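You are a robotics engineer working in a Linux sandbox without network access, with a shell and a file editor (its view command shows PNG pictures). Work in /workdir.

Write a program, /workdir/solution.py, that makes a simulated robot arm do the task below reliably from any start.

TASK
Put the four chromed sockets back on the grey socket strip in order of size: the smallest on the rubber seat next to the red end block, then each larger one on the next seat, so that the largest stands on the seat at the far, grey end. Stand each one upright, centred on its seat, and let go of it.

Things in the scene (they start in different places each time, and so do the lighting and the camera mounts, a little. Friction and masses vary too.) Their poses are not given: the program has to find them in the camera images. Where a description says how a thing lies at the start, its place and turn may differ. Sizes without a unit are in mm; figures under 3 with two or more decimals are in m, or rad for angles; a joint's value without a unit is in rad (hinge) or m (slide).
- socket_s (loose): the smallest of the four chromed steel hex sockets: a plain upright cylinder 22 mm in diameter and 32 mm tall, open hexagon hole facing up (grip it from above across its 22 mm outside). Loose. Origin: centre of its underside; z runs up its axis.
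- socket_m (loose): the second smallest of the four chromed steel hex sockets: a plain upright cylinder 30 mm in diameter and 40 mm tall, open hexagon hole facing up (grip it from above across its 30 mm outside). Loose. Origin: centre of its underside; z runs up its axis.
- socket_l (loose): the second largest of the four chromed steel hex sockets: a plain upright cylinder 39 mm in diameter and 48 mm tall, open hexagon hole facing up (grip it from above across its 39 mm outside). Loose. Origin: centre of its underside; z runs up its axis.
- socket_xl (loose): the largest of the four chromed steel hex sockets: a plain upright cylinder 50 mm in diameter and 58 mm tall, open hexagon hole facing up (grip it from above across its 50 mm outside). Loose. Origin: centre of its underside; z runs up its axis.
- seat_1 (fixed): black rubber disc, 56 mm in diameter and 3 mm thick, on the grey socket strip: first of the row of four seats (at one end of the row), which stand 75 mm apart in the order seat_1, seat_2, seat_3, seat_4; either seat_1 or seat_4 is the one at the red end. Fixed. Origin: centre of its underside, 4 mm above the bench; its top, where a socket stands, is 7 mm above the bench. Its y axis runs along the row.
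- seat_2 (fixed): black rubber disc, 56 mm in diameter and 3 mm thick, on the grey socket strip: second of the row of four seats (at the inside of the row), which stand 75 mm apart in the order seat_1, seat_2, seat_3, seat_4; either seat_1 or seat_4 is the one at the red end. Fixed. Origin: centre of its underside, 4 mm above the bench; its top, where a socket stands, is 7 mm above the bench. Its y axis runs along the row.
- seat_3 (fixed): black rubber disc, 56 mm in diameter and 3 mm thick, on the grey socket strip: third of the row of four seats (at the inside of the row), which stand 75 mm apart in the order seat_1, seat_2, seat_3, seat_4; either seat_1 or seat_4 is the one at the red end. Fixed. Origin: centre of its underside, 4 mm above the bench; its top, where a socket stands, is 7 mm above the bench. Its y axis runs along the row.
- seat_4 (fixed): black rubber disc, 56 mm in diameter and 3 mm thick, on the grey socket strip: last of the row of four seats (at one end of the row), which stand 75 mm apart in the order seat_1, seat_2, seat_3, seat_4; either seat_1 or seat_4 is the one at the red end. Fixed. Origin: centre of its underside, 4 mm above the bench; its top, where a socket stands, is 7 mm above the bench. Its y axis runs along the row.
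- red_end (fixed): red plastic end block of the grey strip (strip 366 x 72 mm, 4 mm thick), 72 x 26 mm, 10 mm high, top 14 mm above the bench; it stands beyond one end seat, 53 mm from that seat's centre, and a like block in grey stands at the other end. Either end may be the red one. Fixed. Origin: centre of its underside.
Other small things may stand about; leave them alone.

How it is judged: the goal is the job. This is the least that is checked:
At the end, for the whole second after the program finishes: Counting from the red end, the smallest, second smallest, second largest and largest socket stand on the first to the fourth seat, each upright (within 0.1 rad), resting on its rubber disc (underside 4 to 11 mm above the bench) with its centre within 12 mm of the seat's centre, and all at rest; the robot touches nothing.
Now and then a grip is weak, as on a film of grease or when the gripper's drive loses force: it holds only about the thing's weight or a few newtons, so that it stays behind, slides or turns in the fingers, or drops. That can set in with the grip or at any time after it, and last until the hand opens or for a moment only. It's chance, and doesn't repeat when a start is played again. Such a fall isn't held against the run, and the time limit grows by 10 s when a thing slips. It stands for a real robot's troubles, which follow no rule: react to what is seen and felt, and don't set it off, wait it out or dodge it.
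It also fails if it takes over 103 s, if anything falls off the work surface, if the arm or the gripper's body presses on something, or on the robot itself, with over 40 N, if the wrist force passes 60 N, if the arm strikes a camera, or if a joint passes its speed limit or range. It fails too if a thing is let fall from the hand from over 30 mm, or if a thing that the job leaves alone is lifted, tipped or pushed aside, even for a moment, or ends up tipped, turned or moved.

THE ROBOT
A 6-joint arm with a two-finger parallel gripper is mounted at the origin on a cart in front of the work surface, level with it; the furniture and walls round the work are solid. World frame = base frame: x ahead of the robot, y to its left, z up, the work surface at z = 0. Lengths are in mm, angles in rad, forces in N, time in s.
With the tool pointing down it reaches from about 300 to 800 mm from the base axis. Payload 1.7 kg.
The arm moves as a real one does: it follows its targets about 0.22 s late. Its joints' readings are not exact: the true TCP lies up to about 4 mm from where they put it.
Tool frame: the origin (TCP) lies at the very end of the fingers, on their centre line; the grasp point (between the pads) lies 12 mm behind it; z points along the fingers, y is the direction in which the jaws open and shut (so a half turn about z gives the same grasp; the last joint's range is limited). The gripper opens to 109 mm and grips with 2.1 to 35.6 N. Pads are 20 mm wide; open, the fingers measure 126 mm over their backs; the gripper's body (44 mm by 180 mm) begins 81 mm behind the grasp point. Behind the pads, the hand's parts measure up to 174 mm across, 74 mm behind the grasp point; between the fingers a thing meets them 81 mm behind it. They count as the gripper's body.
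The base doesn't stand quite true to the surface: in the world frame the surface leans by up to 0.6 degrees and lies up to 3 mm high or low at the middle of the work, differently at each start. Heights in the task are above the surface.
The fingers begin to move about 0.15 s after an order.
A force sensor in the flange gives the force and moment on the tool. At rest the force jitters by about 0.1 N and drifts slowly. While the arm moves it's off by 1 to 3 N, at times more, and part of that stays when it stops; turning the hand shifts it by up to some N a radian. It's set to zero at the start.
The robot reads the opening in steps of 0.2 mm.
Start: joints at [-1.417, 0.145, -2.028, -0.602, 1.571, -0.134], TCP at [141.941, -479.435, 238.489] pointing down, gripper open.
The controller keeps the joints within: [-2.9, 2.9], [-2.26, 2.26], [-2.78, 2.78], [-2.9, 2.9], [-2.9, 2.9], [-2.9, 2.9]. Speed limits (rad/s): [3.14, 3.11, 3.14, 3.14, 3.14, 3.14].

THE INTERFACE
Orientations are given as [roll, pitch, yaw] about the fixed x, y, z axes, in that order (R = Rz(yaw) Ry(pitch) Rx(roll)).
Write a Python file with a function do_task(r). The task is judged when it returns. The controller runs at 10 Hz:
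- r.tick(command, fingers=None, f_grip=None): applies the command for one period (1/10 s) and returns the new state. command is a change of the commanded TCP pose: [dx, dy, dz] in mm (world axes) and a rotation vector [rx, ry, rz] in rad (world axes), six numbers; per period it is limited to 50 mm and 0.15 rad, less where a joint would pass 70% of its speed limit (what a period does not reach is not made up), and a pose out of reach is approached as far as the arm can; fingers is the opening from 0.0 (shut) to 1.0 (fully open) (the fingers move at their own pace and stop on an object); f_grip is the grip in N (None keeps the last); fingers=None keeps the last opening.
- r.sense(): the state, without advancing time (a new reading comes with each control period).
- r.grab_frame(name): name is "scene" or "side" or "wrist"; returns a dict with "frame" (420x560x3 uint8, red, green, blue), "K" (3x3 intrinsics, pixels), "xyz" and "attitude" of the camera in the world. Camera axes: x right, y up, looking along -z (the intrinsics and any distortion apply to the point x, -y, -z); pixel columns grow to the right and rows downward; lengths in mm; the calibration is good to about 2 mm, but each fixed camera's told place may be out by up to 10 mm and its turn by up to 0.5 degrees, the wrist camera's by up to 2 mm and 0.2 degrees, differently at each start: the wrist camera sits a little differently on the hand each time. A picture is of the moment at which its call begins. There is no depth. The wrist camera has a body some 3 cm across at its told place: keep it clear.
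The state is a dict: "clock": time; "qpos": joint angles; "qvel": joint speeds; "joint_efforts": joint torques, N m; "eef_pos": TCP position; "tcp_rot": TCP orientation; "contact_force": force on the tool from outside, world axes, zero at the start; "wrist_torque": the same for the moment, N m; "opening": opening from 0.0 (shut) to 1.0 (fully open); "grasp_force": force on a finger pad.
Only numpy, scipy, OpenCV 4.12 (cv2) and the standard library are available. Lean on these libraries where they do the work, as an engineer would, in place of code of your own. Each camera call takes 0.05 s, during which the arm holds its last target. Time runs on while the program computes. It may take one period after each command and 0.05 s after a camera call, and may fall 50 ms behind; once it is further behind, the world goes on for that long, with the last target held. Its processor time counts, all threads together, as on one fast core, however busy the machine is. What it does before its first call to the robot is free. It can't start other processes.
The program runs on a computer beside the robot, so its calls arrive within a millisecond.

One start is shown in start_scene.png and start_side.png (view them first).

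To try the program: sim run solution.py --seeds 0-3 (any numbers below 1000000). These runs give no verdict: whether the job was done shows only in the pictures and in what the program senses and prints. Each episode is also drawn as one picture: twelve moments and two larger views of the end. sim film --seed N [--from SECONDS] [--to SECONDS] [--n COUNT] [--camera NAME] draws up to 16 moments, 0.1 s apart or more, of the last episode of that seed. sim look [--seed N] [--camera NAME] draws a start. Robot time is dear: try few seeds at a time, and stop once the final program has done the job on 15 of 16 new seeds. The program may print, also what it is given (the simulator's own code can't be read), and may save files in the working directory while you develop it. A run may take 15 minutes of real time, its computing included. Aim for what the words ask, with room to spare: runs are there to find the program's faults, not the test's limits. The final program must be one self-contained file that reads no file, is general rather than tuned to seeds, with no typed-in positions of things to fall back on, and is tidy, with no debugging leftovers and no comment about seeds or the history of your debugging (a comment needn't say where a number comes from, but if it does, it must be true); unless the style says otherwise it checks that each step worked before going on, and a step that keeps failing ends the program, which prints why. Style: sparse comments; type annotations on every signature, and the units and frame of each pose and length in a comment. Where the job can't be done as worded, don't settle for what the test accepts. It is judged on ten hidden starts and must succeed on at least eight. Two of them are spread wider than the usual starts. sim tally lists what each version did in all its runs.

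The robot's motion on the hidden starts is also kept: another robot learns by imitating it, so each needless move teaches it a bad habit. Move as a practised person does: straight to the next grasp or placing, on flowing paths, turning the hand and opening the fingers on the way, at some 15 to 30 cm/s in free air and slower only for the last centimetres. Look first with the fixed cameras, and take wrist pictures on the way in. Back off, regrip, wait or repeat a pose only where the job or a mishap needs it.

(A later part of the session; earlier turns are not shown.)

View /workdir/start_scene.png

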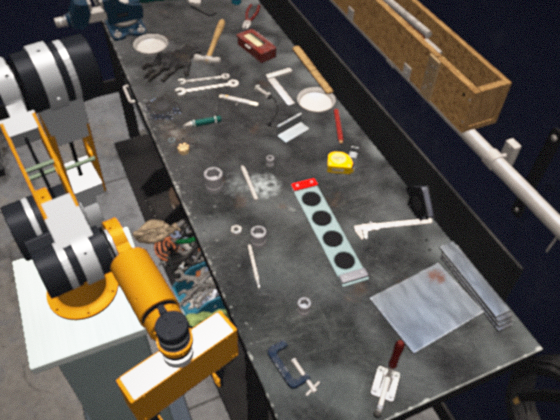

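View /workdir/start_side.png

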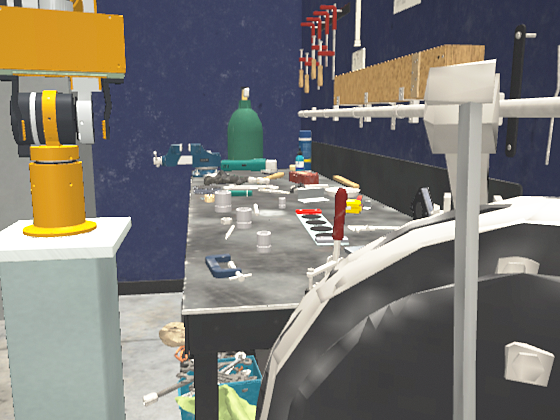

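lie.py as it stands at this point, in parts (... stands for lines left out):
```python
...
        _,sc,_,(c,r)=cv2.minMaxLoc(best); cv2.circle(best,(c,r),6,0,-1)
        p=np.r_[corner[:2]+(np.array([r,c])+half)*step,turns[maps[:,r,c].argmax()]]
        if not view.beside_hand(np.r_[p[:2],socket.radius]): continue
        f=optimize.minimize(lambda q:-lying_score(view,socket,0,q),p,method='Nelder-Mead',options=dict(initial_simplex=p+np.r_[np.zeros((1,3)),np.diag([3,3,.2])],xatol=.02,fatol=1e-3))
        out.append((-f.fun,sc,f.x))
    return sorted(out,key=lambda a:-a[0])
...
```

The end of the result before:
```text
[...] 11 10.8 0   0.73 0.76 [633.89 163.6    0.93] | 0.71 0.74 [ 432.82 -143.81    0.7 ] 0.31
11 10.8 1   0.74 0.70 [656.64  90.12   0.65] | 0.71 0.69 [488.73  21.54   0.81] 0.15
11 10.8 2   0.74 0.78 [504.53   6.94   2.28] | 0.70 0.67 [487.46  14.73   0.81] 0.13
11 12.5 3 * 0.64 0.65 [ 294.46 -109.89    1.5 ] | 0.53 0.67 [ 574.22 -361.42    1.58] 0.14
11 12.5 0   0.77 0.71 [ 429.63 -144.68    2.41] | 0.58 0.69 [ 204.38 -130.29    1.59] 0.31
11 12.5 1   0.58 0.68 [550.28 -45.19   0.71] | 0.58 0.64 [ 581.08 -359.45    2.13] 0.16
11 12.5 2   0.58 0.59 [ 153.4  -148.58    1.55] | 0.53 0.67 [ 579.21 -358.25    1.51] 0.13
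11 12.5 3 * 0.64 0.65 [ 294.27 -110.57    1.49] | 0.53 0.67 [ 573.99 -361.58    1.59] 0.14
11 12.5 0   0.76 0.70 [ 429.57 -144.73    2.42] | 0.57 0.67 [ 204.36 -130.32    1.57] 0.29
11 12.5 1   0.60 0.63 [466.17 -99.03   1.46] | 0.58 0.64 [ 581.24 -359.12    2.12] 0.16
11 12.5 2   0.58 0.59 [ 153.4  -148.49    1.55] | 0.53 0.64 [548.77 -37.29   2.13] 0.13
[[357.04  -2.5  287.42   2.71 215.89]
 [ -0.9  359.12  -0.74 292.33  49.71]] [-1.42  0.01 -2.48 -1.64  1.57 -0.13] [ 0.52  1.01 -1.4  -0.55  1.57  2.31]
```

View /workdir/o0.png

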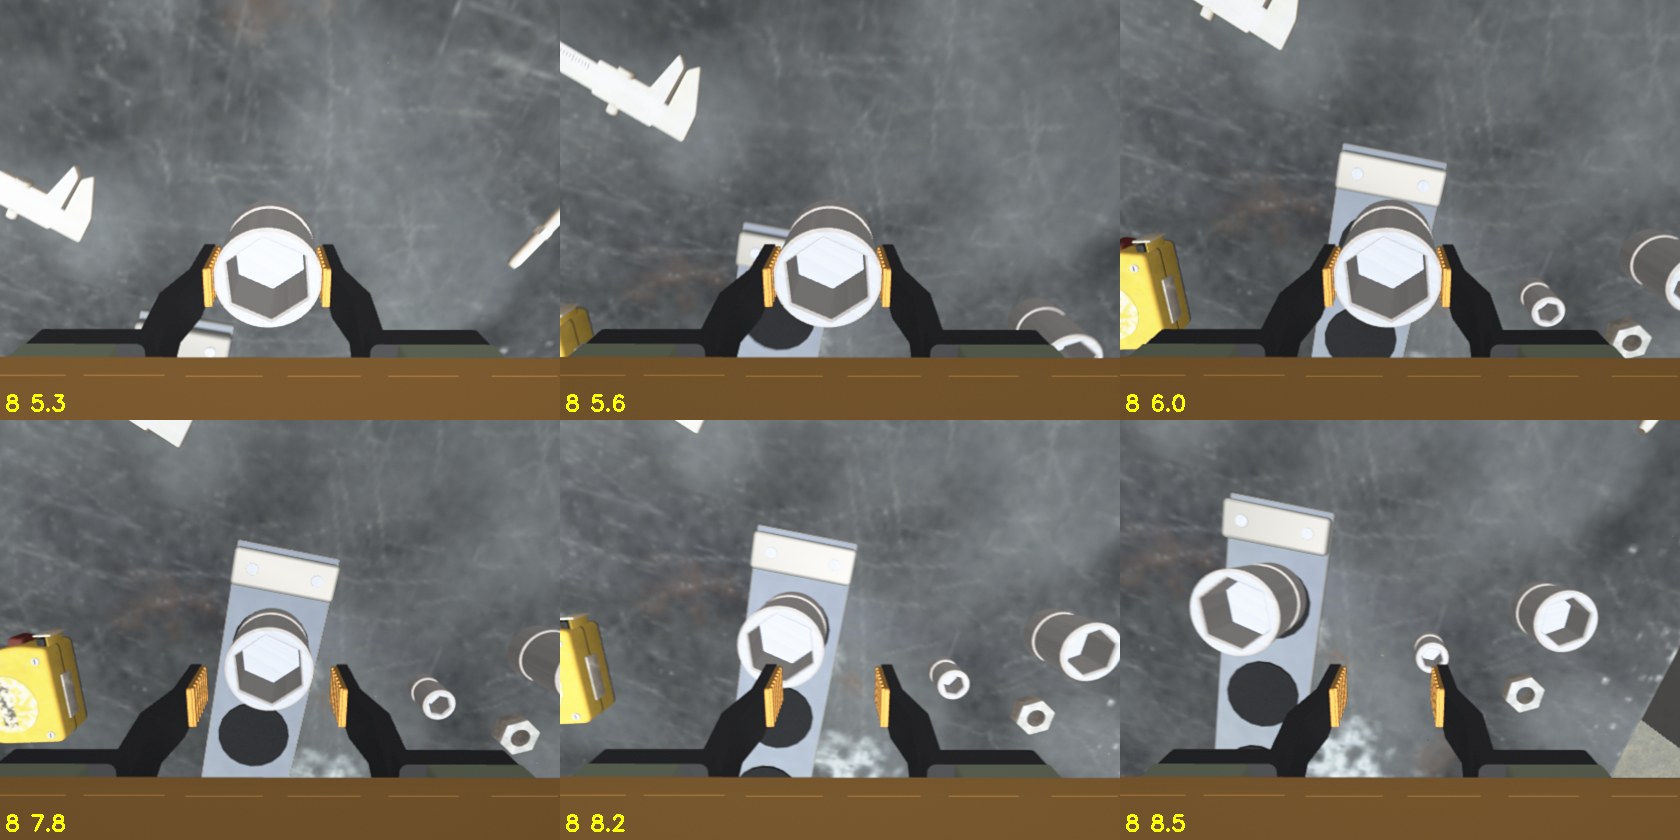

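```bash
cd /workdir; cp solution.py v2.py; cat > solution.py <<'E'
"""Stand four sockets on their seats in order of size, the smallest at the red end.

Lengths are in mm, angles in rad, forces in N and times in s. Points (x, y) or (x, y, z) and
names ending in _z are in the world frame; heights are above the bench. The hand's attitude is
a world yaw and a pitch: with pitch 0 it points down, and a positive pitch leans it to its camera's side.
"""
from __future__ import annotations

from dataclasses import dataclass
from itertools import permutations
from typing import Any, Callable, Iterator

import cv2
import numpy as np
from numpy.linalg import norm
from scipy import ndimage, optimize, signal
from scipy.spatial.transform import Rotation

Array = np.ndarray
cv2.setNumThreads(1)

SEAT_RADIUS, SEAT_TOP, SEAT_PITCH = 28.0, 7.0, 75.0  # mm
STRIP_LENGTH, STRIP_WIDTH, STRIP_TOP = 366.0, 72.0, 4.0  # mm
BLOCK_LENGTH, BLOCK_TOP, BLOCK_TO_SEAT = 26.0, 14.0, 53.0  # mm
REACH = (280.0, 820.0)  # mm from the base axis
WORK_CORNER, WORK_SIZE = np.array([240.0, -650.0]), np.array([660.0, 1300.0])  # mm, world box round the reach

PERIOD = 0.1  # s
STROKE = 109.0  # mm between the open pads
SPEED, ACCEL = 260.0, 800.0  # mm/s, mm/s^2
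CREEP = 9.0  # mm/s when feeling for contact
TURN_SPEED = 0.9  # rad/s
WRIST_RANGE = 2.75  # rad of the last joint that are used
HAND_ROW = 335  # the hand fills the wrist picture below this pixel row

JAW_GAP = 11.0  # mm between pad and socket on the way in
LOW_CLEARANCE = 22.0  # mm, height that clears the end blocks and flat clutter
SEATED_WITHIN = 6.0  # mm from the seat's centre
TOUCH, BUMP = 4.0, 12.0  # N
TAKE_PITCH, STAND_PITCH = 0.45, -1.05  # rad, to take a fallen socket and to stand it up
MAX_MISHAPS = 4  # per socket

ANGLES = np.linspace(0, 2 * np.pi, 72, endpoint=False)
CIRCLE = np.c_[np.cos(ANGLES), np.sin(ANGLES), np.zeros_like(ANGLES)]
UP = np.array([0.0, 0.0, 1.0])


class Failure(Exception):
    """The job cannot go on."""


class Mishap(Exception):
    """One attempt went wrong and may be made again."""


@dataclass(eq=False)
class Socket:
    index: int  # of its seat, counted from the red end
    name: str
    radius: float  # mm
    height: float  # mm
    grip_height: float  # mm from its underside up to the TCP when gripped
    grip_force: float  # N
    floor: float = 0.0  # mm, height of what it rests on
    lying: float | None = None  # rad, world yaw of its axis if it has fallen over
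    located: bool = False  # its place is known well enough to steer round it
    sighted: bool = False  # the wrist camera has seen it since it last moved
    seated: bool = False
    mishaps: int = 0

    @property
    def top(self) -> float:
        """mm above the bench."""
        return self.floor + (self.height if self.lying is None else 2 * self.radius)

    @property
    def extent(self) -> float:
        """mm, radius of its footprint."""
        return self.radius if self.lying is None else float(np.hypot(self.radius, self.height / 2))


def heading(yaw: float) -> Array:
    return np.array([np.cos(yaw), np.sin(yaw), 0.0])


def bearing(point: Array) -> float:
    return float(np.arctan2(point[1], point[0]))


# ---------------------------------------------------------------- pictures

class View:
    """A calibrated picture."""

    def __init__(self, shot: dict[str, Any]) -> None:
        self.rgb = np.asarray(shot["frame"], np.float32)
        self.grey = cv2.transform(self.rgb, np.full((1, 3), 1 / 3))
        self.eye = np.asarray(shot["xyz"], float)  # mm, world
        axes = Rotation.from_euler("xyz", shot["attitude"]).as_matrix() * [1, -1, -1]
        self.to_image = np.asarray(shot["K"]) @ axes.T
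        self.focal = float(shot["K"][0][0])  # pixels

    def project(self, points: Array) -> Array:
        """Pixels (column, row) of world points."""
        uvw = (np.asarray(points) - self.eye) @ self.to_image.T
        return uvw[..., :2] / np.maximum(uvw[..., 2:], 1e-6)

    def ground(self, pixel: Array, plane_z: float) -> Array:
        """The point of a level plane that a pixel shows."""
        ray = np.linalg.solve(self.to_image, [*pixel, 1.0])
        return self.eye + ray * (plane_z - self.eye[2]) / ray[2]

    def sample(self, image: Array, points: Array) -> Array:
        """The image's values at a two-dimensional array of world points."""
        return cv2.remap(image, self.project(points).astype(np.float32), None, cv2.INTER_CUBIC)

    def plan(self, image: Array, corner: Array, step: float, shape: Array) -> Array:
        """Top view of the level plane through corner: rows along x, columns along y, step mm apart."""
        grid = np.c_[[0, step, 0], [step, 0, 0], corner - self.eye]
        return cv2.warpPerspective(image, self.to_image @ grid, (int(shape[1]), int(shape[0])),
                                   flags=cv2.INTER_LINEAR | cv2.WARP_INVERSE_MAP, borderMode=cv2.BORDER_REPLICATE)

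    def pixel_size(self, point: Array) -> float:
        """mm that one pixel spans at a world point."""
        return float(norm(point - self.eye)) / self.focal

    def beside_hand(self, points: Array) -> Array:
        """Which world points lie in the part of a wrist picture that the hand's body leaves free."""
        pixels = self.project(points)
        return ((pixels > 1) & (pixels < [self.grey.shape[1] - 2, HAND_ROW])).all(-1)

    def field(self, plane_z: float) -> tuple[Array, float]:
        """Centre and half width in mm of what a wrist picture shows of a level plane."""
        return self.ground(np.array([self.grey.shape[1], HAND_ROW]) / 2, plane_z), 0.8 * (self.eye[2] - plane_z)


def find_seats(view: View) -> Array | None:
    """The four seat centres (x, y), red end first: a row of dark discs that starts at a red block."""
    step, corner = 2.0, np.r_[WORK_CORNER, SEAT_TOP]
    rgb = view.plan(view.rgb, corner, step, WORK_SIZE / step)
    radii = step * np.hypot(*np.mgrid[-18:19, -18:19])
    inside, around = radii < SEAT_RADIUS - 2, abs(radii - SEAT_RADIUS - 4) < 3
    disc = cv2.filter2D(rgb.mean(2), -1, around / around.sum() - inside / inside.sum())
    red = rgb[..., 0] > 1.8 * np.maximum(rgb[..., 1], rgb[..., 2]) + 20
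    _, _, stats, centres = cv2.connectedComponentsWithStats(red.astype(np.uint8))
    turns = np.radians(np.arange(360))
    rows = np.c_[np.cos(turns), np.sin(turns)][:, None] * (BLOCK_TO_SEAT + SEAT_PITCH * np.arange(4))[:, None]
    shifts = np.mgrid[-8:9:2, -8:9:2].reshape(2, -1).T
    best, seats = 30.0, None
    for area, centre in zip(stats[1:, cv2.CC_STAT_AREA] * step**2, centres[1:]):
        if not 0.4 < area / (STRIP_WIDTH * BLOCK_LENGTH) < 2:
            continue
        block = view.ground(view.project(corner + [*centre[::-1] * step, 0]), BLOCK_TOP)[:2]
        trials = (block + shifts[:, None, None] + rows).reshape(-1, 4, 2)
        contrast = ndimage.map_coordinates(disc, ((trials - WORK_CORNER) / step).T, order=1)
        score = (contrast.mean(0) + contrast.min(0)) / 2
        if score.max() > best:
            best, seats = score.max(), trials[score.argmax()]
    return seats


def bare_room(view: View, places: Array) -> Array:
    """mm of bare bench round each place (x, y) in a scene picture."""
    step = 3.0
    rgb = view.plan(view.rgb, np.r_[WORK_CORNER, 0], step, WORK_SIZE / step).astype(np.uint8)
    bare = cv2.absdiff(rgb, cv2.medianBlur(rgb, 61)).max(2) < 35
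    return ndimage.map_coordinates(step * ndimage.distance_transform_edt(bare), ((places - WORK_CORNER) / step).T, order=1)


def detail(image: Array) -> Array:
    return image - cv2.GaussianBlur(image, (0, 0), 1.4)


def correlate(image: Array, template: Array, mask: Array) -> Array:
    scores = cv2.matchTemplate(image, template.astype(np.float32), cv2.TM_CCOEFF_NORMED, mask=mask.astype(np.float32))
    return np.where(abs(scores) <= 1, scores, 0)


def draw_socket(view: View, socket: Socket, xy: Array) -> tuple[Array, Array, Array]:
    """How a socket standing at xy looks from afar: template, its mask, and the top centre's pixel in it."""
    def ring(radius_share: float, height_share: float) -> Array:
        return view.project(CIRCLE[::2] * socket.radius * radius_share + [*xy, socket.height * height_share])

    def hull(*rings: Array) -> Array:
        points = np.round(((np.vstack(rings) - origin + 0.5) * 4 - 0.5) * 16).astype(np.int32)
        return cv2.fillConvexPoly(np.zeros(4 * size[::-1], np.uint8), cv2.convexHull(points), 1, cv2.LINE_8, 4) > 0

    def shrink(image: Array, blur: float) -> Array:
        return cv2.GaussianBlur(cv2.resize(image.astype(np.float32), size, interpolation=cv2.INTER_AREA), (0, 0), blur)

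    top, outline = ring(1, 1), np.vstack([ring(1, 0), ring(1, 1)])
    origin = np.floor(outline.min(0)) - 4
    size = (np.ceil(outline.max(0)) + 5 - origin).astype(int)
    body = hull(outline)
    groove = hull(ring(1, 0.32), top) & ~hull(ring(1, 0.32 + 3 / socket.height), top)
    bore_wall = hull(ring(0.71, 1)) & ~hull(ring(0.71, 0.52))
    shade = 0.3 * body + 0.55 * groove + 0.7 * (hull(top) & ~bore_wall)
    return detail(shrink(shade, 0.75)), shrink(body, 1.0) > 0.2, view.project([*xy, socket.height]) - origin


def match_socket(view: View, socket: Socket) -> Iterator[tuple[float, Array]]:
    """Scores and places (x, y) within reach where a scene picture may show this socket standing."""
    image, tile = detail(view.grey), 140
    for xy in np.mgrid[350:800:tile, -490:500:tile].reshape(2, -1).T:
        template, mask, anchor = draw_socket(view, socket, xy)
        corners = np.c_[xy + 0.55 * tile * np.array([[-1, -1], [-1, 1], [1, -1], [1, 1]]), [socket.height] * 4]
        pixels = view.project(corners) - anchor
        low = np.maximum(pixels.min(0).astype(int), 0)
        high = np.maximum(pixels.max(0).astype(int) + template.shape[::-1] + 1, 0)
        window = image[low[1]:high[1], low[0]:high[0]]
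        if np.less_equal(window.shape, template.shape).any():
            continue
        scores = correlate(window, template, mask)
        for row, col in np.argwhere((scores == cv2.dilate(scores, np.ones((7, 7)))) & (scores > 0.45)):
            place = view.ground(low + anchor + [col, row], socket.height)[:2]
            if abs(place - xy).max() < 0.53 * tile and REACH[0] < norm(place) < REACH[1]:
                yield float(scores[row, col]), place


@dataclass
class Rim:
    centre: Array  # mm, world, in the level plane in which it was sought
    radius: float  # mm, in that plane
    share: float  # of the circle that the picture's edges follow


def refine_rim(view: View, centre: Array, radius: float, sign: int) -> Rim:
    """Fit a circle to the edges near a level circle; sign is +1 if it is bright inside, -1 if dark."""
    pixel = view.pixel_size(centre)
    basis = np.c_[CIRCLE[:, :2], np.ones(len(CIRCLE))]
    for span in (2 * pixel + 0.1 * radius, 2 * pixel):
        radii, step = np.linspace(radius - span, radius + span, 21, retstep=True)
        points = centre + CIRCLE[:, None] * radii[:, None]
        slope = ndimage.gaussian_filter1d(view.sample(view.grey, points), 0.6 * pixel / step, order=1, mode="nearest")
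        drop = -sign * slope * pixel / step
        peak = np.maximum(drop - 0.6 * drop.max(1, keepdims=True), 1e-9)
        edges = peak @ radii / peak.sum(1)
        seen = (drop.max(1) > 8) & view.beside_hand(points).all(1)
        weight = seen * 1.0
        for tolerance in (2.0, 1.0, 0.5, 0.5):
            fit = np.linalg.lstsq(basis * weight[:, None], edges * weight, rcond=None)[0]
            miss = abs(edges - basis @ fit) / pixel
            weight = seen / (1 + (miss / tolerance) ** 2)
        centre, radius = centre + [*fit[:2], 0], float(np.clip(fit[2], radius / 2, radius * 2))
    return Rim(centre, radius, float((seen & (miss < 0.45)).mean()))


def find_rim(view: View, guess: Array, search: float, radius: float, sign: int, share: float = 0.65) -> Rim | None:
    """The level circle of this radius within search mm of guess in a wrist picture."""
    step = max(radius / 14, 0.8 * view.pixel_size(guess))
    half = int(radius / step) + 3
    reach = int(search / step) + half
    corner = guess - [reach * step, reach * step, 0]
    patch = cv2.GaussianBlur(view.plan(view.grey, corner, step, np.full(2, 2 * reach + 1)), (0, 0), 0.8)
    slope = np.dstack(np.gradient(patch))
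    slope /= np.hypot(slope[..., :1], slope[..., 1:]) + 5
    offsets = np.dstack(np.mgrid[-half:half + 1, -half:half + 1])
    radii = norm(offsets, axis=2, keepdims=True) + 1e-9
    band = np.exp(-(radii - radius / step) ** 2)
    votes = cv2.matchTemplate(slope, (-sign * offsets / radii * band / band.sum()).astype(np.float32), cv2.TM_CCORR)
    for _ in range(4):
        _, vote, _, (col, row) = cv2.minMaxLoc(votes)
        if vote < 0.3:
            break
        cv2.circle(votes, (col, row), half // 2, 0, -1)
        rim = refine_rim(view, corner + [(row + half) * step, (col + half) * step, 0], radius, sign)
        if rim.share >= share and abs(rim.radius / radius - 1) < 0.08:
            return rim
    return None


def lying_shade(socket: Socket, along: Array, across: Array) -> Array:
    """Brightness from above of a lying socket, at offsets in mm along and across its axis."""
    return np.sqrt(np.maximum(1 - (across / socket.radius) ** 2, 0)) * (abs(along) < socket.height / 2)


def refine_lying(view: View, socket: Socket, pose: Array, floor_z: float) -> tuple[float, Array]:
    """Score and pose (x, y, yaw of the axis) of the lying socket that best fits a wrist picture near pose."""
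    image, half = cv2.GaussianBlur(view.rgb.min(2), (0, 0), 1), socket.height / 2
    along, across = np.meshgrid(np.r_[-half - 3, -half - 1.5, np.linspace(1.5 - half, half - 1.5, 8), half + 1.5, half + 3],
                                np.linspace(-1.25, 1.25, 15) * socket.radius)
    local = np.dstack([along, across, socket.radius * (1 + lying_shade(socket, 0 * along, across))])
    shade = lying_shade(socket, along, across).ravel()

    def misfit(trial: Array) -> float:
        points = local @ Rotation.from_euler("z", trial[2]).as_matrix().T + [*trial[:2], floor_z]
        seen = view.sample(image, points).ravel()
        return -float(np.corrcoef(seen, shade)[0, 1]) if seen.std() > 1 else 0.0

    simplex = pose + np.r_[np.zeros((1, 3)), np.diag([3, 3, 0.2])]
    fit = optimize.minimize(misfit, pose, method="Nelder-Mead", options={"initial_simplex": simplex, "xatol": 0.02})
    return -fit.fun, fit.x


def match_lying(view: View, socket: Socket) -> Iterator[tuple[float, Array]]:
    """Scores and poses (x, y, yaw of the axis) where a wrist picture may show this socket on its side."""
    step, half = socket.radius / 6, 13
    middle, width = view.field(1.6 * socket.radius)
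    reach = int(width / step) + half
    corner = middle - [reach * step, reach * step, 0]
    patch = view.plan(view.rgb.min(2), corner, step, np.full(2, 2 * reach + 1))
    x, y = np.mgrid[-half:half + 1, -half:half + 1] * step
    yaws, scores = np.linspace(0, np.pi, 12, endpoint=False), []
    for yaw in yaws:
        along, across = x * np.cos(yaw) + y * np.sin(yaw), y * np.cos(yaw) - x * np.sin(yaw)
        mask = (abs(along) < socket.height / 2 + 2 * step) & (abs(across) < 1.3 * socket.radius)
        scores.append(correlate(patch, lying_shade(socket, along, across), mask))
    best, which = np.max(scores, 0), np.argmax(scores, 0)
    for _ in range(8):
        _, _, _, (col, row) = cv2.minMaxLoc(best)
        cv2.circle(best, (col, row), 6, 0, -1)
        place = corner + [(row + half) * step, (col + half) * step, 0]
        if view.beside_hand(place):
            yield refine_lying(view, socket, np.r_[place[:2], yaws[which[row, col]]], 0.0)


def shows_bore(view: View, socket: Socket, centre: Array, yaw: float) -> bool:
    """Whether the end of a lying socket that faces yaw is the open one: the bore's floor is lit like the top."""
    disc = np.outer(CIRCLE[:, 0], heading(yaw + np.pi / 2)) + np.outer(CIRCLE[:, 1], UP)
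    face = centre + socket.height / 2 * heading(yaw) + socket.radius * np.multiply.outer([0.15, 0.3, 0.45], disc)
    ridge = centre + socket.radius * UP + socket.height * np.outer(np.linspace(-0.3, 0.3, 9), heading(yaw))
    ratio = np.median(view.sample(view.grey, face)) / np.median(view.sample(view.grey, ridge[None]))
    print("bore", ratio)
    return bool(ratio > 0.75)


# ---------------------------------------------------------------- map

class BenchMap:
    """Kalman filter over the places of things, the bench plane and the cameras' errors.

    State: the plane (z, two slopes), the hand's twist, the edge bias in pixels of bright and of dark rims,
    the scene camera's shift (x, y), the strip (x, y, turn) and each socket (x, y).
    A place is given by its rows: the matrix that takes the state to it.
    """

    PLANE, TWIST, EDGE, SCENE, STRIP, SOCKETS, SIZE = 0, 3, 4, 6, 8, 11, 19

    def __init__(self, seats: Array) -> None:
        self.along = (seats[3] - seats[0]) / (3 * SEAT_PITCH)  # unit vector from the red end
        self.across = np.array([-self.along[1], self.along[0]])
        self.mean = np.zeros(self.SIZE)
        self.cov = np.diag(np.square([3, 0.007, 0.007, 0.02, 0.3, 0.3, 12, 12, 1e3, 1e3, 0.015] + [1e3] * 8))
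        self.see_from_scene(np.eye(2, self.SIZE, self.STRIP), seats.mean(0))

    def seat_model(self, index: int) -> tuple[Array, Array]:
        """A seat's rows, and the constant to add to what they give."""
        distance = (index - 1.5) * SEAT_PITCH
        rows = np.eye(2, self.SIZE, self.STRIP)
        rows[:, self.STRIP + 2] = distance * self.across
        return rows, distance * self.along

    def socket_rows(self, socket: Socket) -> Array:
        return np.eye(2, self.SIZE, self.SOCKETS + 2 * socket.index)

    def plane_row(self, xy: Array) -> Array:
        row = np.zeros(self.SIZE)
        row[self.PLANE:self.PLANE + 3] = 1, xy[0] - np.mean(REACH), xy[1]
        return row

    def above(self, xy: Array, height: float) -> Array:
        """The world point at this height over xy."""
        return np.array([*xy[:2], self.plane_row(xy) @ self.mean + height])

    def seat(self, index: int) -> Array:
        rows, shift = self.seat_model(index)
        return rows @ self.mean + shift

    def place(self, socket: Socket) -> Array:
        return self.socket_rows(socket) @ self.mean

    def floor(self, xy: Array, margin: float) -> float:
        """Height of the highest part of the strip within margin mm of xy, or 0 on the bench."""
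        offset = xy[:2] - self.mean[self.STRIP:self.STRIP + 2]
        along, across = abs(offset @ self.along), abs(offset @ self.across)
        if along > STRIP_LENGTH / 2 + margin or across > STRIP_WIDTH / 2 + margin:
            return 0.0
        if abs(along - 1.5 * SEAT_PITCH - BLOCK_TO_SEAT) < BLOCK_LENGTH / 2 + margin:
            return BLOCK_TOP
        return SEAT_TOP if min(norm(xy[:2] - self.seat(index)) for index in range(4)) < SEAT_RADIUS + margin else STRIP_TOP

    def doubt(self, rows: Array) -> float:
        """mm within which to look for a place."""
        return float(min(6 + 3 * np.sqrt((rows @ self.cov @ rows.T).diagonal().max()), 35))

    def put(self, socket: Socket, xy: Array, spread: float) -> None:
        """Forget where a socket was; it is now at xy, give or take spread mm."""
        own = self.socket_rows(socket).any(0)
        self.mean[own] = xy[:2]
        self.cov[own], self.cov[:, own] = 0, 0
        self.cov += np.diag(spread**2 * own)

    def update(self, rows: Array, values: Array, noise: Array) -> None:
        gain = self.cov @ rows.T @ np.linalg.inv(rows @ self.cov @ rows.T + np.diag(np.square(noise)))
        self.mean += gain @ (values - rows @ self.mean)
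        self.cov -= gain @ rows @ self.cov
        self.cov = (self.cov + self.cov.T) / 2

    def see_from_scene(self, rows: Array, xy: Array) -> None:
        self.update(rows + np.eye(2, self.SIZE, self.SCENE), xy, np.full(2, 4.0))

    def see_from_wrist(self, rows: Array, shift: Array, rim: Rim, radius: float, sign: int, view: View, tcp: Array) -> None:
        """Take in a rim that was sought as if the bench lay at z = 0; its place is rows @ state + shift."""
        sight, lever = rim.centre - view.eye, rim.centre[:2] - tcp[:2]
        rise = self.plane_row(rim.centre) / -sight[2]
        pixel = view.pixel_size(rim.centre)
        model = np.vstack([rows + np.outer(sight[:2], rise), radius * rise])
        model[:2, self.TWIST] = -lever[1], lever[0]
        model[2, self.EDGE + (sign < 0)] = pixel
        spread = 0.4 + 0.004 * norm(lever)
        self.cov += np.diag(0.1 * (rows == 1).any(0))  # the arm's own error drifts as it moves
        self.update(model, np.r_[rim.centre[:2] - shift, rim.radius - radius],
                    np.array([spread, spread, 0.2 * pixel]) / rim.share**2)


# ---------------------------------------------------------------- motion

def attitude(yaw: float, pitch: float) -> Rotation:
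    return Rotation.from_euler("xyz", [np.pi, pitch, yaw])


def ramp(distance: float, speed: float = SPEED, accel: float = ACCEL) -> Array:
    """Progress from 0 to 1, one value per period, of a move that starts and ends gently."""
    speed = min(speed, np.sqrt(max(abs(distance), 1e-3) * accel))
    cruise = max(int(np.ceil(abs(distance) / speed / PERIOD)), 1)
    rates = np.convolve(np.ones(cruise), np.hanning(int(np.ceil(speed / accel / PERIOD)) + 3)[1:-1])
    return np.cumsum(rates) / rates.sum()


def arch(distance: float, turn: float, rise: float, fall: float, clear: Callable[[Array], bool]) -> Array:
    """Progress (across, up, down) per period of a move that rises, crosses while it turns, and sinks.

    The three overlap as far as clear() accepts the progress that the lagging arm then makes.
    """
    across = max(ramp(distance), ramp(turn, TURN_SPEED, 3.0), key=len)
    up, down = ramp(rise), ramp(fall, 0.7 * SPEED, 0.7 * ACCEL)
    options = [(wait, early) for wait in range(len(up) + 2) for early in range(-2, len(down))]
    for wait, early in sorted(options, key=lambda option: option[0] - option[1]):
        sink = max(wait + len(across) - early, 0)
        ticks = np.arange(max(sink + len(down), len(up)))
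        progress = np.stack([np.interp(ticks - delay, np.arange(len(part)), part, left=0)
                             for part, delay in ((across, wait), (up, 0), (down, sink))], 1)
        lagged = signal.lfilter([0.55], [1, -0.45], np.pad(progress, ((0, 5), (0, 0)), "edge"), axis=0)
        if clear(ndimage.zoom(lagged, (3, 1), order=1)):
            break
    return progress


def on_arch(start: Array, end: Array, top_z: float, progress: Array) -> Array:
    """World points of an arch at the given progress (across, up, down)."""
    across, up, down = np.moveaxis(progress, -1, 0)
    xy = start[:2] + np.multiply.outer(across, end[:2] - start[:2])
    z = start[2] + up * (top_z - start[2]) + down * (end[2] - top_z)
    return np.concatenate([xy, z[..., None]], -1)


class Arm:
    """Keeps the commanded TCP pose, of which the robot's interface takes only changes."""

    def __init__(self, robot: Any) -> None:
        self.robot = robot
        self.state = robot.sense()
        self.target = self.position  # mm, world
        self.angles = np.array(self.state["tcp_rot"], float)[:0:-1]  # rad: yaw, pitch
        self.jaws = STROKE  # mm ordered
        self.grip = 10.0  # N ordered
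        self.forces = [self.lift_force]  # N, one per period

    @property
    def position(self) -> Array:
        """mm, world: the TCP as the joints read it."""
        return np.array(self.state["eef_pos"], float)

    @property
    def yaw(self) -> float:
        return float(self.angles[0])

    @property
    def opening(self) -> float:
        """mm between the pads."""
        return STROKE * self.state["opening"]

    @property
    def lift_force(self) -> float:
        return float(self.state["contact_force"][2])

    def step(self, target: Array | None = None, angles: Array | None = None) -> None:
        shift = np.zeros(3) if target is None else target - self.target
        turn = np.zeros(2) if angles is None else angles - self.angles
        shift, turn = shift * 40 / max(norm(shift), 40), turn * 0.14 / max(norm(turn), 0.14)
        rotation = (attitude(*self.angles + turn) * attitude(*self.angles).inv()).as_rotvec()
        self.state = self.robot.tick([*shift, *rotation], min(self.jaws / STROKE, 1.0), self.grip)
        self.target, self.angles = self.target + shift, self.angles + turn
        self.forces.append(self.lift_force)

    def wait(self, done: Callable[[], bool], limit: float) -> bool:
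        """Hold still until done(), for at most limit s."""
        for _ in range(round(limit / PERIOD)):
            if done():
                return True
            self.step()
        return done()

    def arrive(self, within: float) -> None:
        """Let the arm catch up to within some mm of its target; if it cannot, take up where it is."""
        if not self.wait(lambda: norm(self.position - self.target) < within, 1.0):
            self.target = self.position

    def glide(self, end: Array, speed: float = SPEED, yaw: float | None = None) -> None:
        """Move straight to a world point."""
        start, angles = self.target, self.angles
        turn = np.array([0.0 if yaw is None else yaw - self.yaw, 0.0])
        for share in ramp(norm(end - start), speed):
            self.step(start + share * (end - start), angles + share * turn)

    def feel_down(self, xy: Array, lowest_z: float) -> bool:
        """Creep down until something is touched, then take the load off. False if lowest_z is reached first."""
        free = np.median(self.forces[-7:])
        while self.lift_force < free + TOUCH:
            if self.target[2] < lowest_z:
                return False
            self.step(np.r_[xy, self.target[2] - CREEP * PERIOD])
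        return True

    def ease_off(self) -> None:
        self.step(np.r_[self.target[:2], self.position[2]])


# ---------------------------------------------------------------- the job

@dataclass
class Hold:
    socket: Socket
    taken_at: Array  # mm, world: the TCP when the jaws had shut
    offset: Array  # mm, tool frame: the point of the socket that is followed, at that moment
    slid: float = 0.0  # mm that it has since sunk in the fingers


class Job:
    def __init__(self, robot: Any) -> None:
        self.robot = robot
        self.arm = Arm(robot)
        self.sockets = [Socket(0, "socket_s", 11.0, 32.0, 17.0, 12.0), Socket(1, "socket_m", 15.0, 40.0, 19.0, 12.0),
                        Socket(2, "socket_l", 19.5, 48.0, 24.0, 14.0), Socket(3, "socket_xl", 25.0, 58.0, 32.0, 17.0)]
        self.hold: Hold | None = None
        self.strip_sighted = False
        self.overview, seats = self.find_strip()
        self.map = BenchMap(seats)
        self.find_sockets()
        self.bench_points = np.linspace([[self.map.place(socket)] for socket in self.sockets], seats, 25).reshape(-1, 2)

    # ---- seeing

    def find_strip(self) -> tuple[View, Array]:
        for _ in range(3):
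            shots = [self.robot.grab_frame("scene") for _ in range(2)]
            view = View({**shots[0], "frame": np.mean([shot["frame"] for shot in shots], 0)})
            seats = find_seats(view)
            if seats is not None:
                return view, seats
        raise Failure("the scene camera does not show the strip")

    def find_sockets(self) -> None:
        """Put each socket on the map at its best match in the scene picture that no other socket matches better."""
        matches = [(score, socket, xy) for socket in self.sockets for score, xy in match_socket(self.overview, socket)]
        taken: dict[Socket, Array] = {}
        for score, socket, xy in sorted(matches, key=lambda match: -match[0]):
            if socket not in taken and all(norm(xy - other) > 25 for other in taken.values()):
                taken[socket] = xy
                self.map.see_from_scene(self.map.socket_rows(socket), xy)
                socket.located = score > 0.7
        for socket in self.sockets:
            if socket not in taken:
                self.map.put(socket, self.map.seat(socket.index), 100.0)

    def look(self) -> View:
        """Take a wrist picture and refine the map with the rims in it."""
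        view = View(self.robot.grab_frame("wrist"))
        for socket in self.sockets:
            if not socket.seated:
                self.watch_seat(view, socket.index)
        for socket in self.sockets:
            if self.hold and socket is self.hold.socket:
                self.watch_held(view, self.hold)
            elif socket.lying is None:
                if not (socket.seated and socket.sighted):
                    self.watch_socket(view, socket)
                if socket.sighted:
                    socket.seated = self.off_centre(socket) < SEATED_WITHIN
        return view

    def off_centre(self, socket: Socket) -> float:
        """mm from its seat's centre."""
        return float(norm(self.map.place(socket) - self.map.seat(socket.index)))

    def watch_seat(self, view: View, index: int) -> None:
        guess, (rows, shift) = np.r_[self.map.seat(index), SEAT_TOP], self.map.seat_model(index)
        if view.beside_hand(guess) and (rim := find_rim(view, guess, self.map.doubt(rows), SEAT_RADIUS, -1)):
            self.map.see_from_wrist(rows, shift, rim, SEAT_RADIUS, -1, view, self.arm.position)
            self.strip_sighted = True

    def watch_socket(self, view: View, socket: Socket) -> None:
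        guess, rows = np.r_[self.map.place(socket), socket.top], self.map.socket_rows(socket)
        share = 0.55 if socket.mishaps else 0.65
        rim = find_rim(view, guess, self.map.doubt(rows), socket.radius, 1, share) if view.beside_hand(guess) else None
        if not rim and not socket.located:
            rim = find_rim(view, *view.field(socket.top), socket.radius, 1, share + 0.15)
        if not rim:
            return
        if socket.mishaps or not socket.located:
            # It may stand askew on an edge, so its rim says nothing about the bench or the cameras.
            socket.floor = self.map.floor(rim.centre, socket.radius / 2)
            top_z = self.map.above(rim.centre, socket.top)[2]
            self.map.put(socket, view.ground(view.project(rim.centre), top_z), 3.0)
        else:
            self.map.see_from_wrist(rows, np.zeros(2), rim, socket.radius, 1, view, self.arm.position)
        socket.located = socket.sighted = True

    def watch_held(self, view: View, hold: Hold) -> None:
        """Measure how far the held socket has sunk, from where its rim lies in the camera's slanted view."""
        top = self.arm.position + attitude(*self.arm.angles).apply(hold.offset)
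        for sunk in (hold.slid, hold.slid + 12):
            if rim := find_rim(view, top - sunk * UP, 7, hold.socket.radius, 1, 0.5):
                sight, level = rim.centre - view.eye, (top - view.eye)[:2]
                slid = top[2] - view.eye[2] - sight[2] * (level @ level) / (sight[:2] @ level)
                hold.slid = min(slid, 25.0) if slid > 3 else 0.0
                return

    def watch_fallen(self, view: View, socket: Socket) -> None:
        others = [other for other in self.sockets if other is not socket and other.located]
        matches = [(score, pose) for score, pose in match_lying(view, socket)
                   if all(norm(pose[:2] - self.map.place(other)) > other.radius + 0.8 * socket.radius for other in others)]
        score, pose = max(matches, key=lambda match: match[0], default=(0.0, None))
        print("fallen", round(score, 2), pose)
        if score > 0.83:
            self.fit_fallen(view, socket, pose)

    def fit_fallen(self, view: View, socket: Socket, pose: Array) -> float:
        socket.floor = self.map.floor(pose[:2], 0.0)
        score, pose = refine_lying(view, socket, pose, self.map.above(pose[:2], socket.floor)[2])
        self.map.put(socket, pose[:2], 3.0)
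        socket.lying, socket.located, socket.sighted = float(pose[2]), True, True
        return score

    def seen_at_rest(self, socket: Socket) -> bool:
        """Whether two wrist pictures in a row show the socket, standing or lying, in the same place."""
        before = None
        for _ in range(10):
            socket.lying, socket.located, socket.sighted, socket.seated = None, False, False, False
            view = self.look()
            if not socket.sighted:
                self.watch_fallen(view, socket)
            if not socket.sighted:
                break
            if before is not None and norm(self.map.place(socket) - before) < 1.5:
                return True
            before = self.map.place(socket)
            self.arm.step()
        return False

    def search(self, socket: Socket) -> None:
        """Look for a socket over its last place, then from higher up, then all over the work area."""
        last = self.map.place(socket)
        sweep = [np.mean(REACH) * heading(turn)[:2] for turn in (-0.45, 0.1, 0.65)]
        sweep = sweep if last[1] < 0 else sweep[::-1]
        behind = last - 70 * heading(self.arm.yaw)[:2]
        for xy, height in [(last, 110.0), (behind, 200.0)] + [(xy, 220.0) for xy in sweep]:
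            point = np.r_[xy * np.clip(norm(xy), REACH[0] + 80, REACH[1] - 80) / norm(xy), height]
            leave_z = self.way_out()
            for _ in self.travel(lambda: point, self.within_range(point, self.arm.yaw), leave_z, 0.0, height):
                if self.arm.position[2] > 75:
                    self.arm.jaws = STROKE
            self.arm.arrive(6.0)
            if self.seen_at_rest(socket):
                return
        raise Failure(f"{socket.name} is nowhere to be seen")

    # ---- planning

    def next_socket(self, loose: list[Socket]) -> Socket:
        """The first of the order with the shortest, lowest carries. Unseen and fallen sockets come last."""
        # A held socket hides the seats ahead of it, so the strip must have been seen before this end seat is filled.
        blind = max(self.sockets, key=lambda socket: self.map.seat(socket.index) @ heading(self.across_row(0))[:2])

        def cost(order: tuple[Socket, ...]) -> float:
            places = {socket: self.map.place(socket) for socket in self.sockets if socket.located or socket in order}
            here, total = self.arm.target[:2], 600.0 * (order[0] is blind and not self.strip_sighted)
            for rank, socket in enumerate(order):
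                start, seat = places.pop(socket), self.map.seat(socket.index)
                line = np.linspace(start, seat, 20)
                gaps = {other: norm(line - xy, axis=1) - other.extent - socket.radius for other, xy in places.items()}
                total += norm(start - here) + norm(seat - start)
                total += 4 * max([other.height for other, gap in gaps.items() if gap.min() < 20], default=0)
                total += 1e5 * any(gap[-1] < 3 and other.located for other, gap in gaps.items())
                total += 1e3 * (4 - rank) * (not socket.located or socket.lying is not None)
                here = places[socket] = seat
            return total

        return min(permutations(loose), key=cost)[0]

    @staticmethod
    def within_range(point: Array, yaw: float) -> float:
        return float(np.clip(yaw, bearing(point) - WRIST_RANGE, bearing(point) + WRIST_RANGE))

    def finger_room(self, xy: Array, socket: Socket, yaws: Array) -> Array:
        """mm between the other sockets and the open fingers round a socket at xy, for each yaw."""
        room = np.full(len(yaws), np.inf)
        for other in self.sockets:
            if other is not socket and other.located:
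                dx, dy = self.map.place(other) - xy[:2]
                across = abs(dx * np.sin(yaws) - dy * np.cos(yaws)) - (socket.radius + JAW_GAP + 18)
                along = abs(dx * np.cos(yaws) + dy * np.sin(yaws)) - 12
                room = np.minimum(room, np.hypot(np.maximum(across, 0), np.maximum(along, 0)) - other.extent)
        return room

    def choose_yaw(self, xy: Array, socket: Socket, liked: float) -> float:
        """The yaw nearest to liked at which the open fingers round a socket at xy have room."""
        yaws = np.r_[bearing(xy) + np.linspace(-WRIST_RANGE, WRIST_RANGE, 111), self.within_range(xy, liked)]
        cost = abs(yaws - liked) + 0.3 * np.maximum(12 - self.finger_room(xy, socket, yaws), 0)
        return float(yaws[cost.argmin()])

    def across_row(self, slack: float) -> float:
        """The yaw nearest the present one at which the jaws open across the strip, give or take slack."""
        yaw = bearing(self.map.along)
        yaw += np.pi * np.round((self.arm.yaw - yaw) / np.pi)
        return float(np.clip(self.arm.yaw, yaw - slack, yaw + slack))

    def way_out(self) -> float:
        """The world z to which the empty hand rises before it moves sideways."""
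        here = self.arm.target[:2]
        tops = [socket.top + 6 for socket in self.sockets if norm(self.map.place(socket) - here) < 45]
        return float(self.map.above(here, max(tops, default=0) + 20 * abs(self.arm.angles[1]))[2])

    def standing_room(self, socket: Socket) -> tuple[Array, float]:
        """A bare place (x, y) near a fallen socket to stand it on, and a yaw at which the leaning hand fits there."""
        room = bare_room(self.overview, self.bench_points + self.map.mean[BenchMap.SCENE:BenchMap.SCENE + 2])
        others = np.array([self.map.place(other) for other in self.sockets if other is not socket])

        def cost(option: tuple[Array, float, float]) -> float:
            xy, bare, yaw = option
            lean, sideways = -heading(yaw)[:2], heading(yaw + np.pi / 2)[:2]
            crowded = (abs((others - xy) @ lean - 65) < 135) & (abs((others - xy) @ sideways) < 125)
            stretch = max(abs((xy + 200 * lean)[1]) - 300, 0) + max(abs(norm(xy) - 520) - 90, 0)
            return (norm(xy - self.map.place(socket)) + 100 * abs(yaw - self.arm.yaw) + 10 * stretch
                    + 50 * max(socket.radius + 35 - bare, 0) + 3000 * crowded.sum())

        options = [(xy, bare, bearing(xy) + side * np.pi / 2) for xy, bare in zip(self.bench_points, room) for side in (-1, 1)]
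        xy, _, yaw = min(options, key=cost)
        return xy, yaw

    # ---- moving

    def travel(self, goal: Callable[[], Array], yaw: float, leave_z: float, enter_z: float, cross_z: float,
               aim: Socket | None = None, pitch: float = 0.0) -> Iterator[float]:
        """Arch over to goal(), which may be refined on the way; yields the mm still to cross after each period.

        The TCP goes straight up to leave_z, crosses at cross_z or as much higher as the sockets other than aim
        need, and comes straight down from enter_z.
        """
        arm, start, end = self.arm, self.arm.target, goal()
        angles, turn = arm.angles, np.array([yaw, pitch]) - arm.angles
        held = self.hold.socket if self.hold else None
        hang = held.grip_height if held else 0.0
        girth = 14 + (held.radius if held else max(arm.opening / 2, aim.radius + JAW_GAP if aim else 0))
        others = [other for other in self.sockets if other is not held and other is not aim]
        peaks = np.array([self.map.above(self.map.place(other), other.top + 10 + hang) for other in others])
        widths = np.array([other.extent + girth + (4 if other.sighted else 14) if other.located else np.inf
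                           for other in others])
        distance = norm((end - start)[:2])
        sweep = max(distance, 40 * norm(turn))

        def least_z(across: Array) -> Array:
            xy = start[:2] + np.outer(across, (end - start)[:2])
            over = np.where(norm(xy[:, None] - peaks[:, :2], axis=2) < widths, peaks[:, 2], 0).max(1)
            over = np.maximum(over, np.where(across < 0.5, leave_z, enter_z))
            return np.where(sweep * np.minimum(across, 1 - across) < 3, -np.inf, over)

        def clear(progress: Array) -> bool:
            return bool((on_arch(start, end, top_z, progress)[:, 2] >= least_z(progress[:, 0])).all())

        top_z = max(least_z(np.linspace(0, 1, 60)).max() + 8, cross_z, start[2], end[2])
        raised = 0.0
        for progress in arch(distance, norm(turn), top_z - start[2], top_z - end[2], clear):
            end = end + np.clip(0.6 * (goal() - end), -6, 6)
            raised += 0.6 * ((self.hold.slid if self.hold else 0) - raised)
            arm.step(on_arch(start, end, top_z, progress) + raised * UP, angles + progress[0] * turn)
            yield float(norm((arm.position - end)[:2]))

    def close_on(self, socket: Socket, point: Array) -> Hold:
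        """Grip a socket, of which point (world) is then followed, and check its width."""
        arm = self.arm
        arm.jaws, arm.grip = 0.0, socket.grip_force
        arm.wait(lambda: arm.state["grasp_force"] > 0.6 * arm.grip, 0.9)
        if not arm.wait(lambda: abs(arm.opening - 2 * socket.radius) < 2.5, 0.3):
            width = arm.opening
            self.let_go(socket)
            raise Mishap(f"the jaws shut to {width:.0f} mm")
        self.hold = Hold(socket, arm.position, attitude(*arm.angles).inv().apply(point - arm.position) * [1, 0, 1])
        return self.hold

    def check_grip(self, socket: Socket) -> None:
        if self.arm.opening < 2 * socket.radius - 4:
            raise Mishap("it slipped from the fingers")

    def let_go(self, socket: Socket) -> None:
        arm = self.arm
        arm.jaws = 2 * (socket.radius + 7)
        arm.ease_off()
        if not arm.wait(lambda: arm.opening > 2 * socket.radius + 3, 1.5):
            raise Failure("the jaws do not open")
        self.hold, socket.sighted = None, False
        self.map.put(socket, arm.position, 2.0)

    def pick(self, socket: Socket) -> Hold:
        arm = self.arm

        def goal() -> Array:
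            return self.map.above(self.map.place(socket), socket.floor + socket.grip_height)

        leave_z, planned = self.way_out(), goal()
        rim_z = planned[2] + socket.height - socket.grip_height
        yaw = self.choose_yaw(planned, socket, self.across_row(0.25))
        socket.sighted, since = False, 4
        for left in self.travel(goal, yaw, leave_z, rim_z + 14, rim_z + 55, socket):
            since += 1
            if arm.position[2] > leave_z - 6:
                arm.jaws = 2 * (socket.radius + JAW_GAP)
                unchecked = any(other.seated and not other.sighted and self.near(other, 120) for other in self.sockets)
                nearing = left < 150 and arm.target[2] > rim_z + 10
                if (unchecked and since > 3) or (nearing and since > 1 + socket.sighted):
                    self.look()
                    since = 0
            if left < 10 and arm.lift_force > np.median(arm.forces[-7:]) + BUMP:
                arm.ease_off()
                raise Mishap("the fingers met something on the way down")
            if left < 80 and arm.target[2] < rim_z + 30 and arm.position[2] > arm.target[2] + 3:
                self.confirm(socket, planned)
        arm.arrive(6.0)
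        return self.close_on(socket, self.map.above(self.map.place(socket), socket.top))

    def near(self, socket: Socket, distance: float) -> bool:
        return bool(norm(self.map.place(socket) - self.arm.position[:2]) < distance)

    def confirm(self, socket: Socket, planned: Array) -> None:
        """Make sure, before the fingers come down, that the wrist camera has seen the socket between them."""
        for _ in range(3):
            if not socket.sighted:
                self.arm.step()
                self.look()
        if not socket.sighted or norm(self.map.place(socket) - planned[:2]) > 35:
            raise Mishap("it is not where it was expected")

    def place(self, hold: Hold) -> None:
        arm, socket = self.arm, hold.socket

        def goal() -> Array:
            hang = hold.taken_at[2] - self.map.above(hold.taken_at, socket.floor)[2]
            return self.map.above(self.map.seat(socket.index), SEAT_TOP + hang + 2)

        yaw = self.choose_yaw(goal(), socket, self.across_row(0.35))
        leave_z = arm.target[2] + max(LOW_CLEARANCE, socket.height - socket.grip_height) - 2
        enter_z = goal()[2] + LOW_CLEARANCE - SEAT_TOP - 4
        since = 0
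        for left in self.travel(goal, yaw, leave_z, enter_z, enter_z + 12):
            since += 1
            self.check_grip(socket)
            if since > 2 and left < 150 and arm.target[2] > enter_z:
                self.look()
                since = 0
            if left < 5 and arm.lift_force > np.median(arm.forces[-7:]) + BUMP:
                break
        # A socket that slides up in a weak grip gives no felt touch, but below this z it is down all the same.
        arm.feel_down(goal()[:2], goal()[2] - 9)
        print("touch", (arm.position - goal()).round(1), round(arm.lift_force, 1), round(hold.slid, 1))
        self.check_grip(socket)
        self.let_go(socket)
        socket.seated, socket.floor = True, SEAT_TOP

    def take_fallen(self, socket: Socket) -> Hold:
        """Grip a lying socket with the hand leaning towards its open end."""
        arm, place = self.arm, self.map.place(socket)
        ends = bearing(place) + (socket.lying - bearing(place) + np.array([0, np.pi]) + np.pi) % (2 * np.pi) - np.pi
        if self.finger_room(place, socket, ends[:1])[0] < -8:
            raise Failure(f"{socket.name} lies too close to another socket to be gripped")
        for end in sorted(ends, key=lambda yaw: abs(yaw - arm.yaw)):
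            yaw = self.within_range(place, end)
            back = -attitude(yaw, TAKE_PITCH).apply(UP)
            hover = self.map.above(place, socket.floor) + (2 * socket.radius + 45) * back
            for _ in self.travel(lambda: hover, yaw, self.way_out(), hover[2], hover[2], socket, TAKE_PITCH):
                if arm.position[2] > socket.top + 10:
                    arm.jaws = 2 * socket.radius + 40
            arm.arrive(3.0)
            view = View(self.robot.grab_frame("wrist"))
            score = self.fit_fallen(view, socket, np.r_[place, end])
            print("refit", score, self.map.place(socket) - place, socket.lying - end)
            if score < 0.6 or norm(self.map.place(socket) - place) > 12:
                raise Mishap("it does not lie where it was seen")
            centre = self.map.above(self.map.place(socket), socket.floor + socket.radius)
            if shows_bore(view, socket, centre, socket.lying):
                break
        else:
            raise Mishap("neither end looks open")
        yaw = self.within_range(place, socket.lying)
        arm.jaws = 2 * socket.radius + 14 + 20 * abs(yaw - socket.lying)
        xy = centre + 0.05 * socket.height * heading(yaw)
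        fingers = [xy + side * (arm.jaws / 2 + 4) * heading(yaw + np.pi / 2) for side in (-1, 1)]
        height = max(socket.floor + socket.radius - 9, 7 + max(self.map.floor(finger, 11.0) for finger in fingers))
        grasp = self.map.above(xy, height)
        arm.glide(grasp + 3 * UP, 0.4 * SPEED, yaw)
        if arm.feel_down(grasp[:2], grasp[2] + 0.5):
            arm.step(np.r_[arm.target[:2], arm.position[2] + 1])
        arm.arrive(3.0)
        return self.close_on(socket, centre)

    def stand_up(self, socket: Socket) -> None:
        """Take a fallen socket, swing the hand over so that it hangs upright, and set it on the bare bench."""
        arm, hold = self.arm, self.take_fallen(socket)
        xy, yaw = self.standing_room(socket)
        rest = self.map.above(xy, socket.height / 2) - attitude(yaw, STAND_PITCH).apply(hold.offset)
        print("stand", xy, yaw, rest)
        for _ in self.travel(lambda: rest + 7 * UP, yaw, 70.0, 80.0, 100.0, pitch=STAND_PITCH):
            self.check_grip(socket)
        arm.feel_down(rest[:2], rest[2] - 6)
        print("stood", arm.position - rest)
        self.check_grip(socket)
        self.let_go(socket)
        socket.lying, socket.floor = None, 0.0
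        self.map.put(socket, xy, 5.0)
        self.search(socket)

    def recover(self, socket: Socket, mishap: Mishap) -> None:
        print(f"{socket.name}: {mishap}")
        socket.mishaps += 1
        if self.hold:
            self.hold = None
            self.map.put(socket, self.arm.position, 15.0)
        for other in self.sockets:
            if norm(self.map.place(other) - self.map.place(socket)) < 100:
                other.sighted = False
        if socket.mishaps > MAX_MISHAPS:
            raise Failure(f"{socket.name} went wrong {socket.mishaps} times")
        self.search(socket)

    def withdraw(self) -> None:
        self.arm.glide(self.arm.target + 65 * UP)
        self.arm.step()
        self.look()

    def run(self) -> None:
        attempts = dict.fromkeys(self.sockets, 0)
        while pending := [socket for socket in self.sockets if not (socket.seated and socket.sighted)]:
            loose = [socket for socket in pending if not socket.seated]
            socket = self.next_socket(loose) if loose else pending[0]
            attempts[socket] += 1
            if attempts[socket] > 2 * MAX_MISHAPS:
                raise Failure(f"{socket.name} does not stay on its seat")
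            try:
                if socket.seated or not socket.located:
                    self.search(socket)
                elif socket.lying is not None:
                    self.stand_up(socket)
                else:
                    self.place(self.pick(socket))
                    if len(loose) == 1:
                        self.withdraw()
            except Mishap as mishap:
                self.recover(socket, mishap)
        print("all four sockets seen on their seats, mm off centre:", [round(self.off_centre(s), 1) for s in self.sockets])


def do_task(r: Any) -> None:
    try:
        Job(r).run()
    except Failure as failure:
        print(f"stopped: {failure}")
E
bash dev.sh 9-11 drop.txt
```

```text
seed 9: ran (73.23 s, 1.03 s of it while the program computed)
  peaks (forces smoothed over 0.04 s; joint_speed as a share of its limit): {'wrist_N': 12.39, 'joint_speed': 0.56}
  printed:
    DROP 2 0.28 t 4.6 [ 537. -150.   82.]
    socket_l: it slipped from the fingers
    fallen 0.87 [ 5.87883006e+02 -1.36679256e+02  1.52792414e-01]
    fallen 0.87 [ 5.87846673e+02 -1.36285564e+02  1.68179356e-01]
    DROP 1 0.43 t 8.8 [605. -49.  50.]
    socket_m: it slipped from the fingers
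    fallen 0.98 [562.90402253 -36.1844968    2.83354923]
    fallen 0.92 [562.67744081 -36.52796608   2.79711613]
    DROP 3 0.34 t 14.7 [573. 232.  63.]
    socket_xl: it slipped from the fingers
    touch [ 0.5 -0.4 -2. ] 2.9 0.0
    DROP 0 0.37 t 24.8 [ 557. -124.   73.]
    socket_s: it slipped from the fingers
    fallen 0.97 [ 535.52058109 -112.35991879    2.1537254 ]
    fallen 0.96 [ 535.54900279 -112.22553371    2.1531511 ]
    refit 0.8069224247385764 [-0.97638125  1.83986372] -0.0073556037925923135
    bore 0.9886272
    stand [556.98752079 261.2169206 ] 2.009322780638575 [553.62975378 268.37661884  23.28735744]
    stood [ 0.4117766  -0.25758398 -2.49069456]
    touch [ 0.6 -0.5 -1.9] 8.2 0.0
    refit 0.927338414910932 [2.33419254 3.09354557] 0.02921714916299356
    bore 0.99394244
    stand [556.98752079 261.2169206 ] 2.009322780638575 [554.11115682 267.35013294  18.72607073]
    stood [ 0.22562507 -0.28190432  1.93999143]
    touch [ 0.6 -0.6 -1.8] 5.6 0.0
    refit 0.9074436406153554 [2.76730711 3.59123259] -0.005378191686361333
    bore 0.9959544
    stand [ 559.90355977 -134.17082354] 1.335599309605148 [ 560.53711793 -131.52694423   15.7008548 ]
    stood [ 0.74255975 -0.74219745  0.51108033]
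    touch [ 0.4 -0.6 -2. ] 6.5 0.0
    all four sockets seen on their seats, mm off centre: [2.5, 0.6, 1.3, 3.8]
    TAG 99.011
seed 10: ran (30.05 s, 1.3 s of it while the program computed)
  peaks (forces smoothed over 0.04 s; joint_speed as a share of its limit): {'wrist_N': 9.69, 'joint_speed': 0.26}
  printed:
    DROP 2 0.45 t 4.9 [551. -87.  57.]
    socket_l: it slipped from the fingers
    DROP 3 0.27 t 9.4 [542.  55.  65.]
    socket_xl: it slipped from the fingers
    touch [ 0.6 -0.4 -2.7] 4.0 0.0
    DROP 1 0.62 t 19.6 [525.  55.  51.]
    socket_m: it slipped from the fingers
    fallen 0.66 [ 713.15147631 -104.03026486    1.42057823]
    fallen 0.79 [562.4031982   31.27702816   2.66329669]
    fallen 0.68 [ 7.35797236e+02 -1.87999333e+02  1.72489403e-01]
    fallen 0.8 [562.04338572  32.15320019   2.7150551 ]
    fallen 0.69 [4.95493700e+02 2.73617095e+02 4.02375816e-01]
    stopped: socket_m is nowhere to be seen
    TAG 91.154
seed 11: ran (59.74 s, 0.69 s of it while the program computed)
  peaks (forces smoothed over 0.04 s; joint_speed as a share of its limit): {'wrist_N': 22.53, 'joint_speed': 0.66}
  printed:
    DROP 3 0.84 t 5.4 [631.  89.  88.]
    socket_xl: it slipped from the fingers
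    touch [ 0.5 -0.5 -1.8] 4.7 0.0
    DROP 2 0.51 t 14.4 [580. 109.  53.]
    socket_l: it slipped from the fingers
    touch [ 0.5 -0.4 -1.8] 7.4 0.0
    DROP 0 0.55 t 24.3 [509.  58.  46.]
    socket_s: it slipped from the fingers
    fallen 0.0 None
    touch [ 0.5 -0.5 -1.7] 11.7 0.0
    DROP 1 0.64 t 35.5 [548. -51.  72.]
    socket_m: it slipped from the fingers
    fallen 0.97 [512.327528    14.9921995    2.02133152]
    fallen 0.97 [512.53027307  14.84592721   2.02424974]
    refit 0.90685975543568 [-0.45553513  0.2976661 ] -0.0031593682239035026
    bore 0.6780723
    refit 0.8091232162282109 [ 3.93345408 -2.18907492] 0.06954113783484583
    bore 0.9903477
    stand [509.32212558  17.1435746 ] -1.5371494385784223 [509.54827023  10.42499475  16.80680204]
    stood [ 1.1186269  -0.48448861 -1.52755268]
    touch [ 0.6 -0.4 -1.7] 9.6 0.0
    all four sockets seen on their seats, mm off centre: [0.5, 0.8, 1.2, 4.1]
    TAG 78.529
seed 9 drawn, picture: /workdir/pics/film_37_9.png
seed 10 drawn, picture: /workdir/pics/film_37_10.png
seed 11 drawn, picture: /workdir/pics/film_37_11.png
3 run
```

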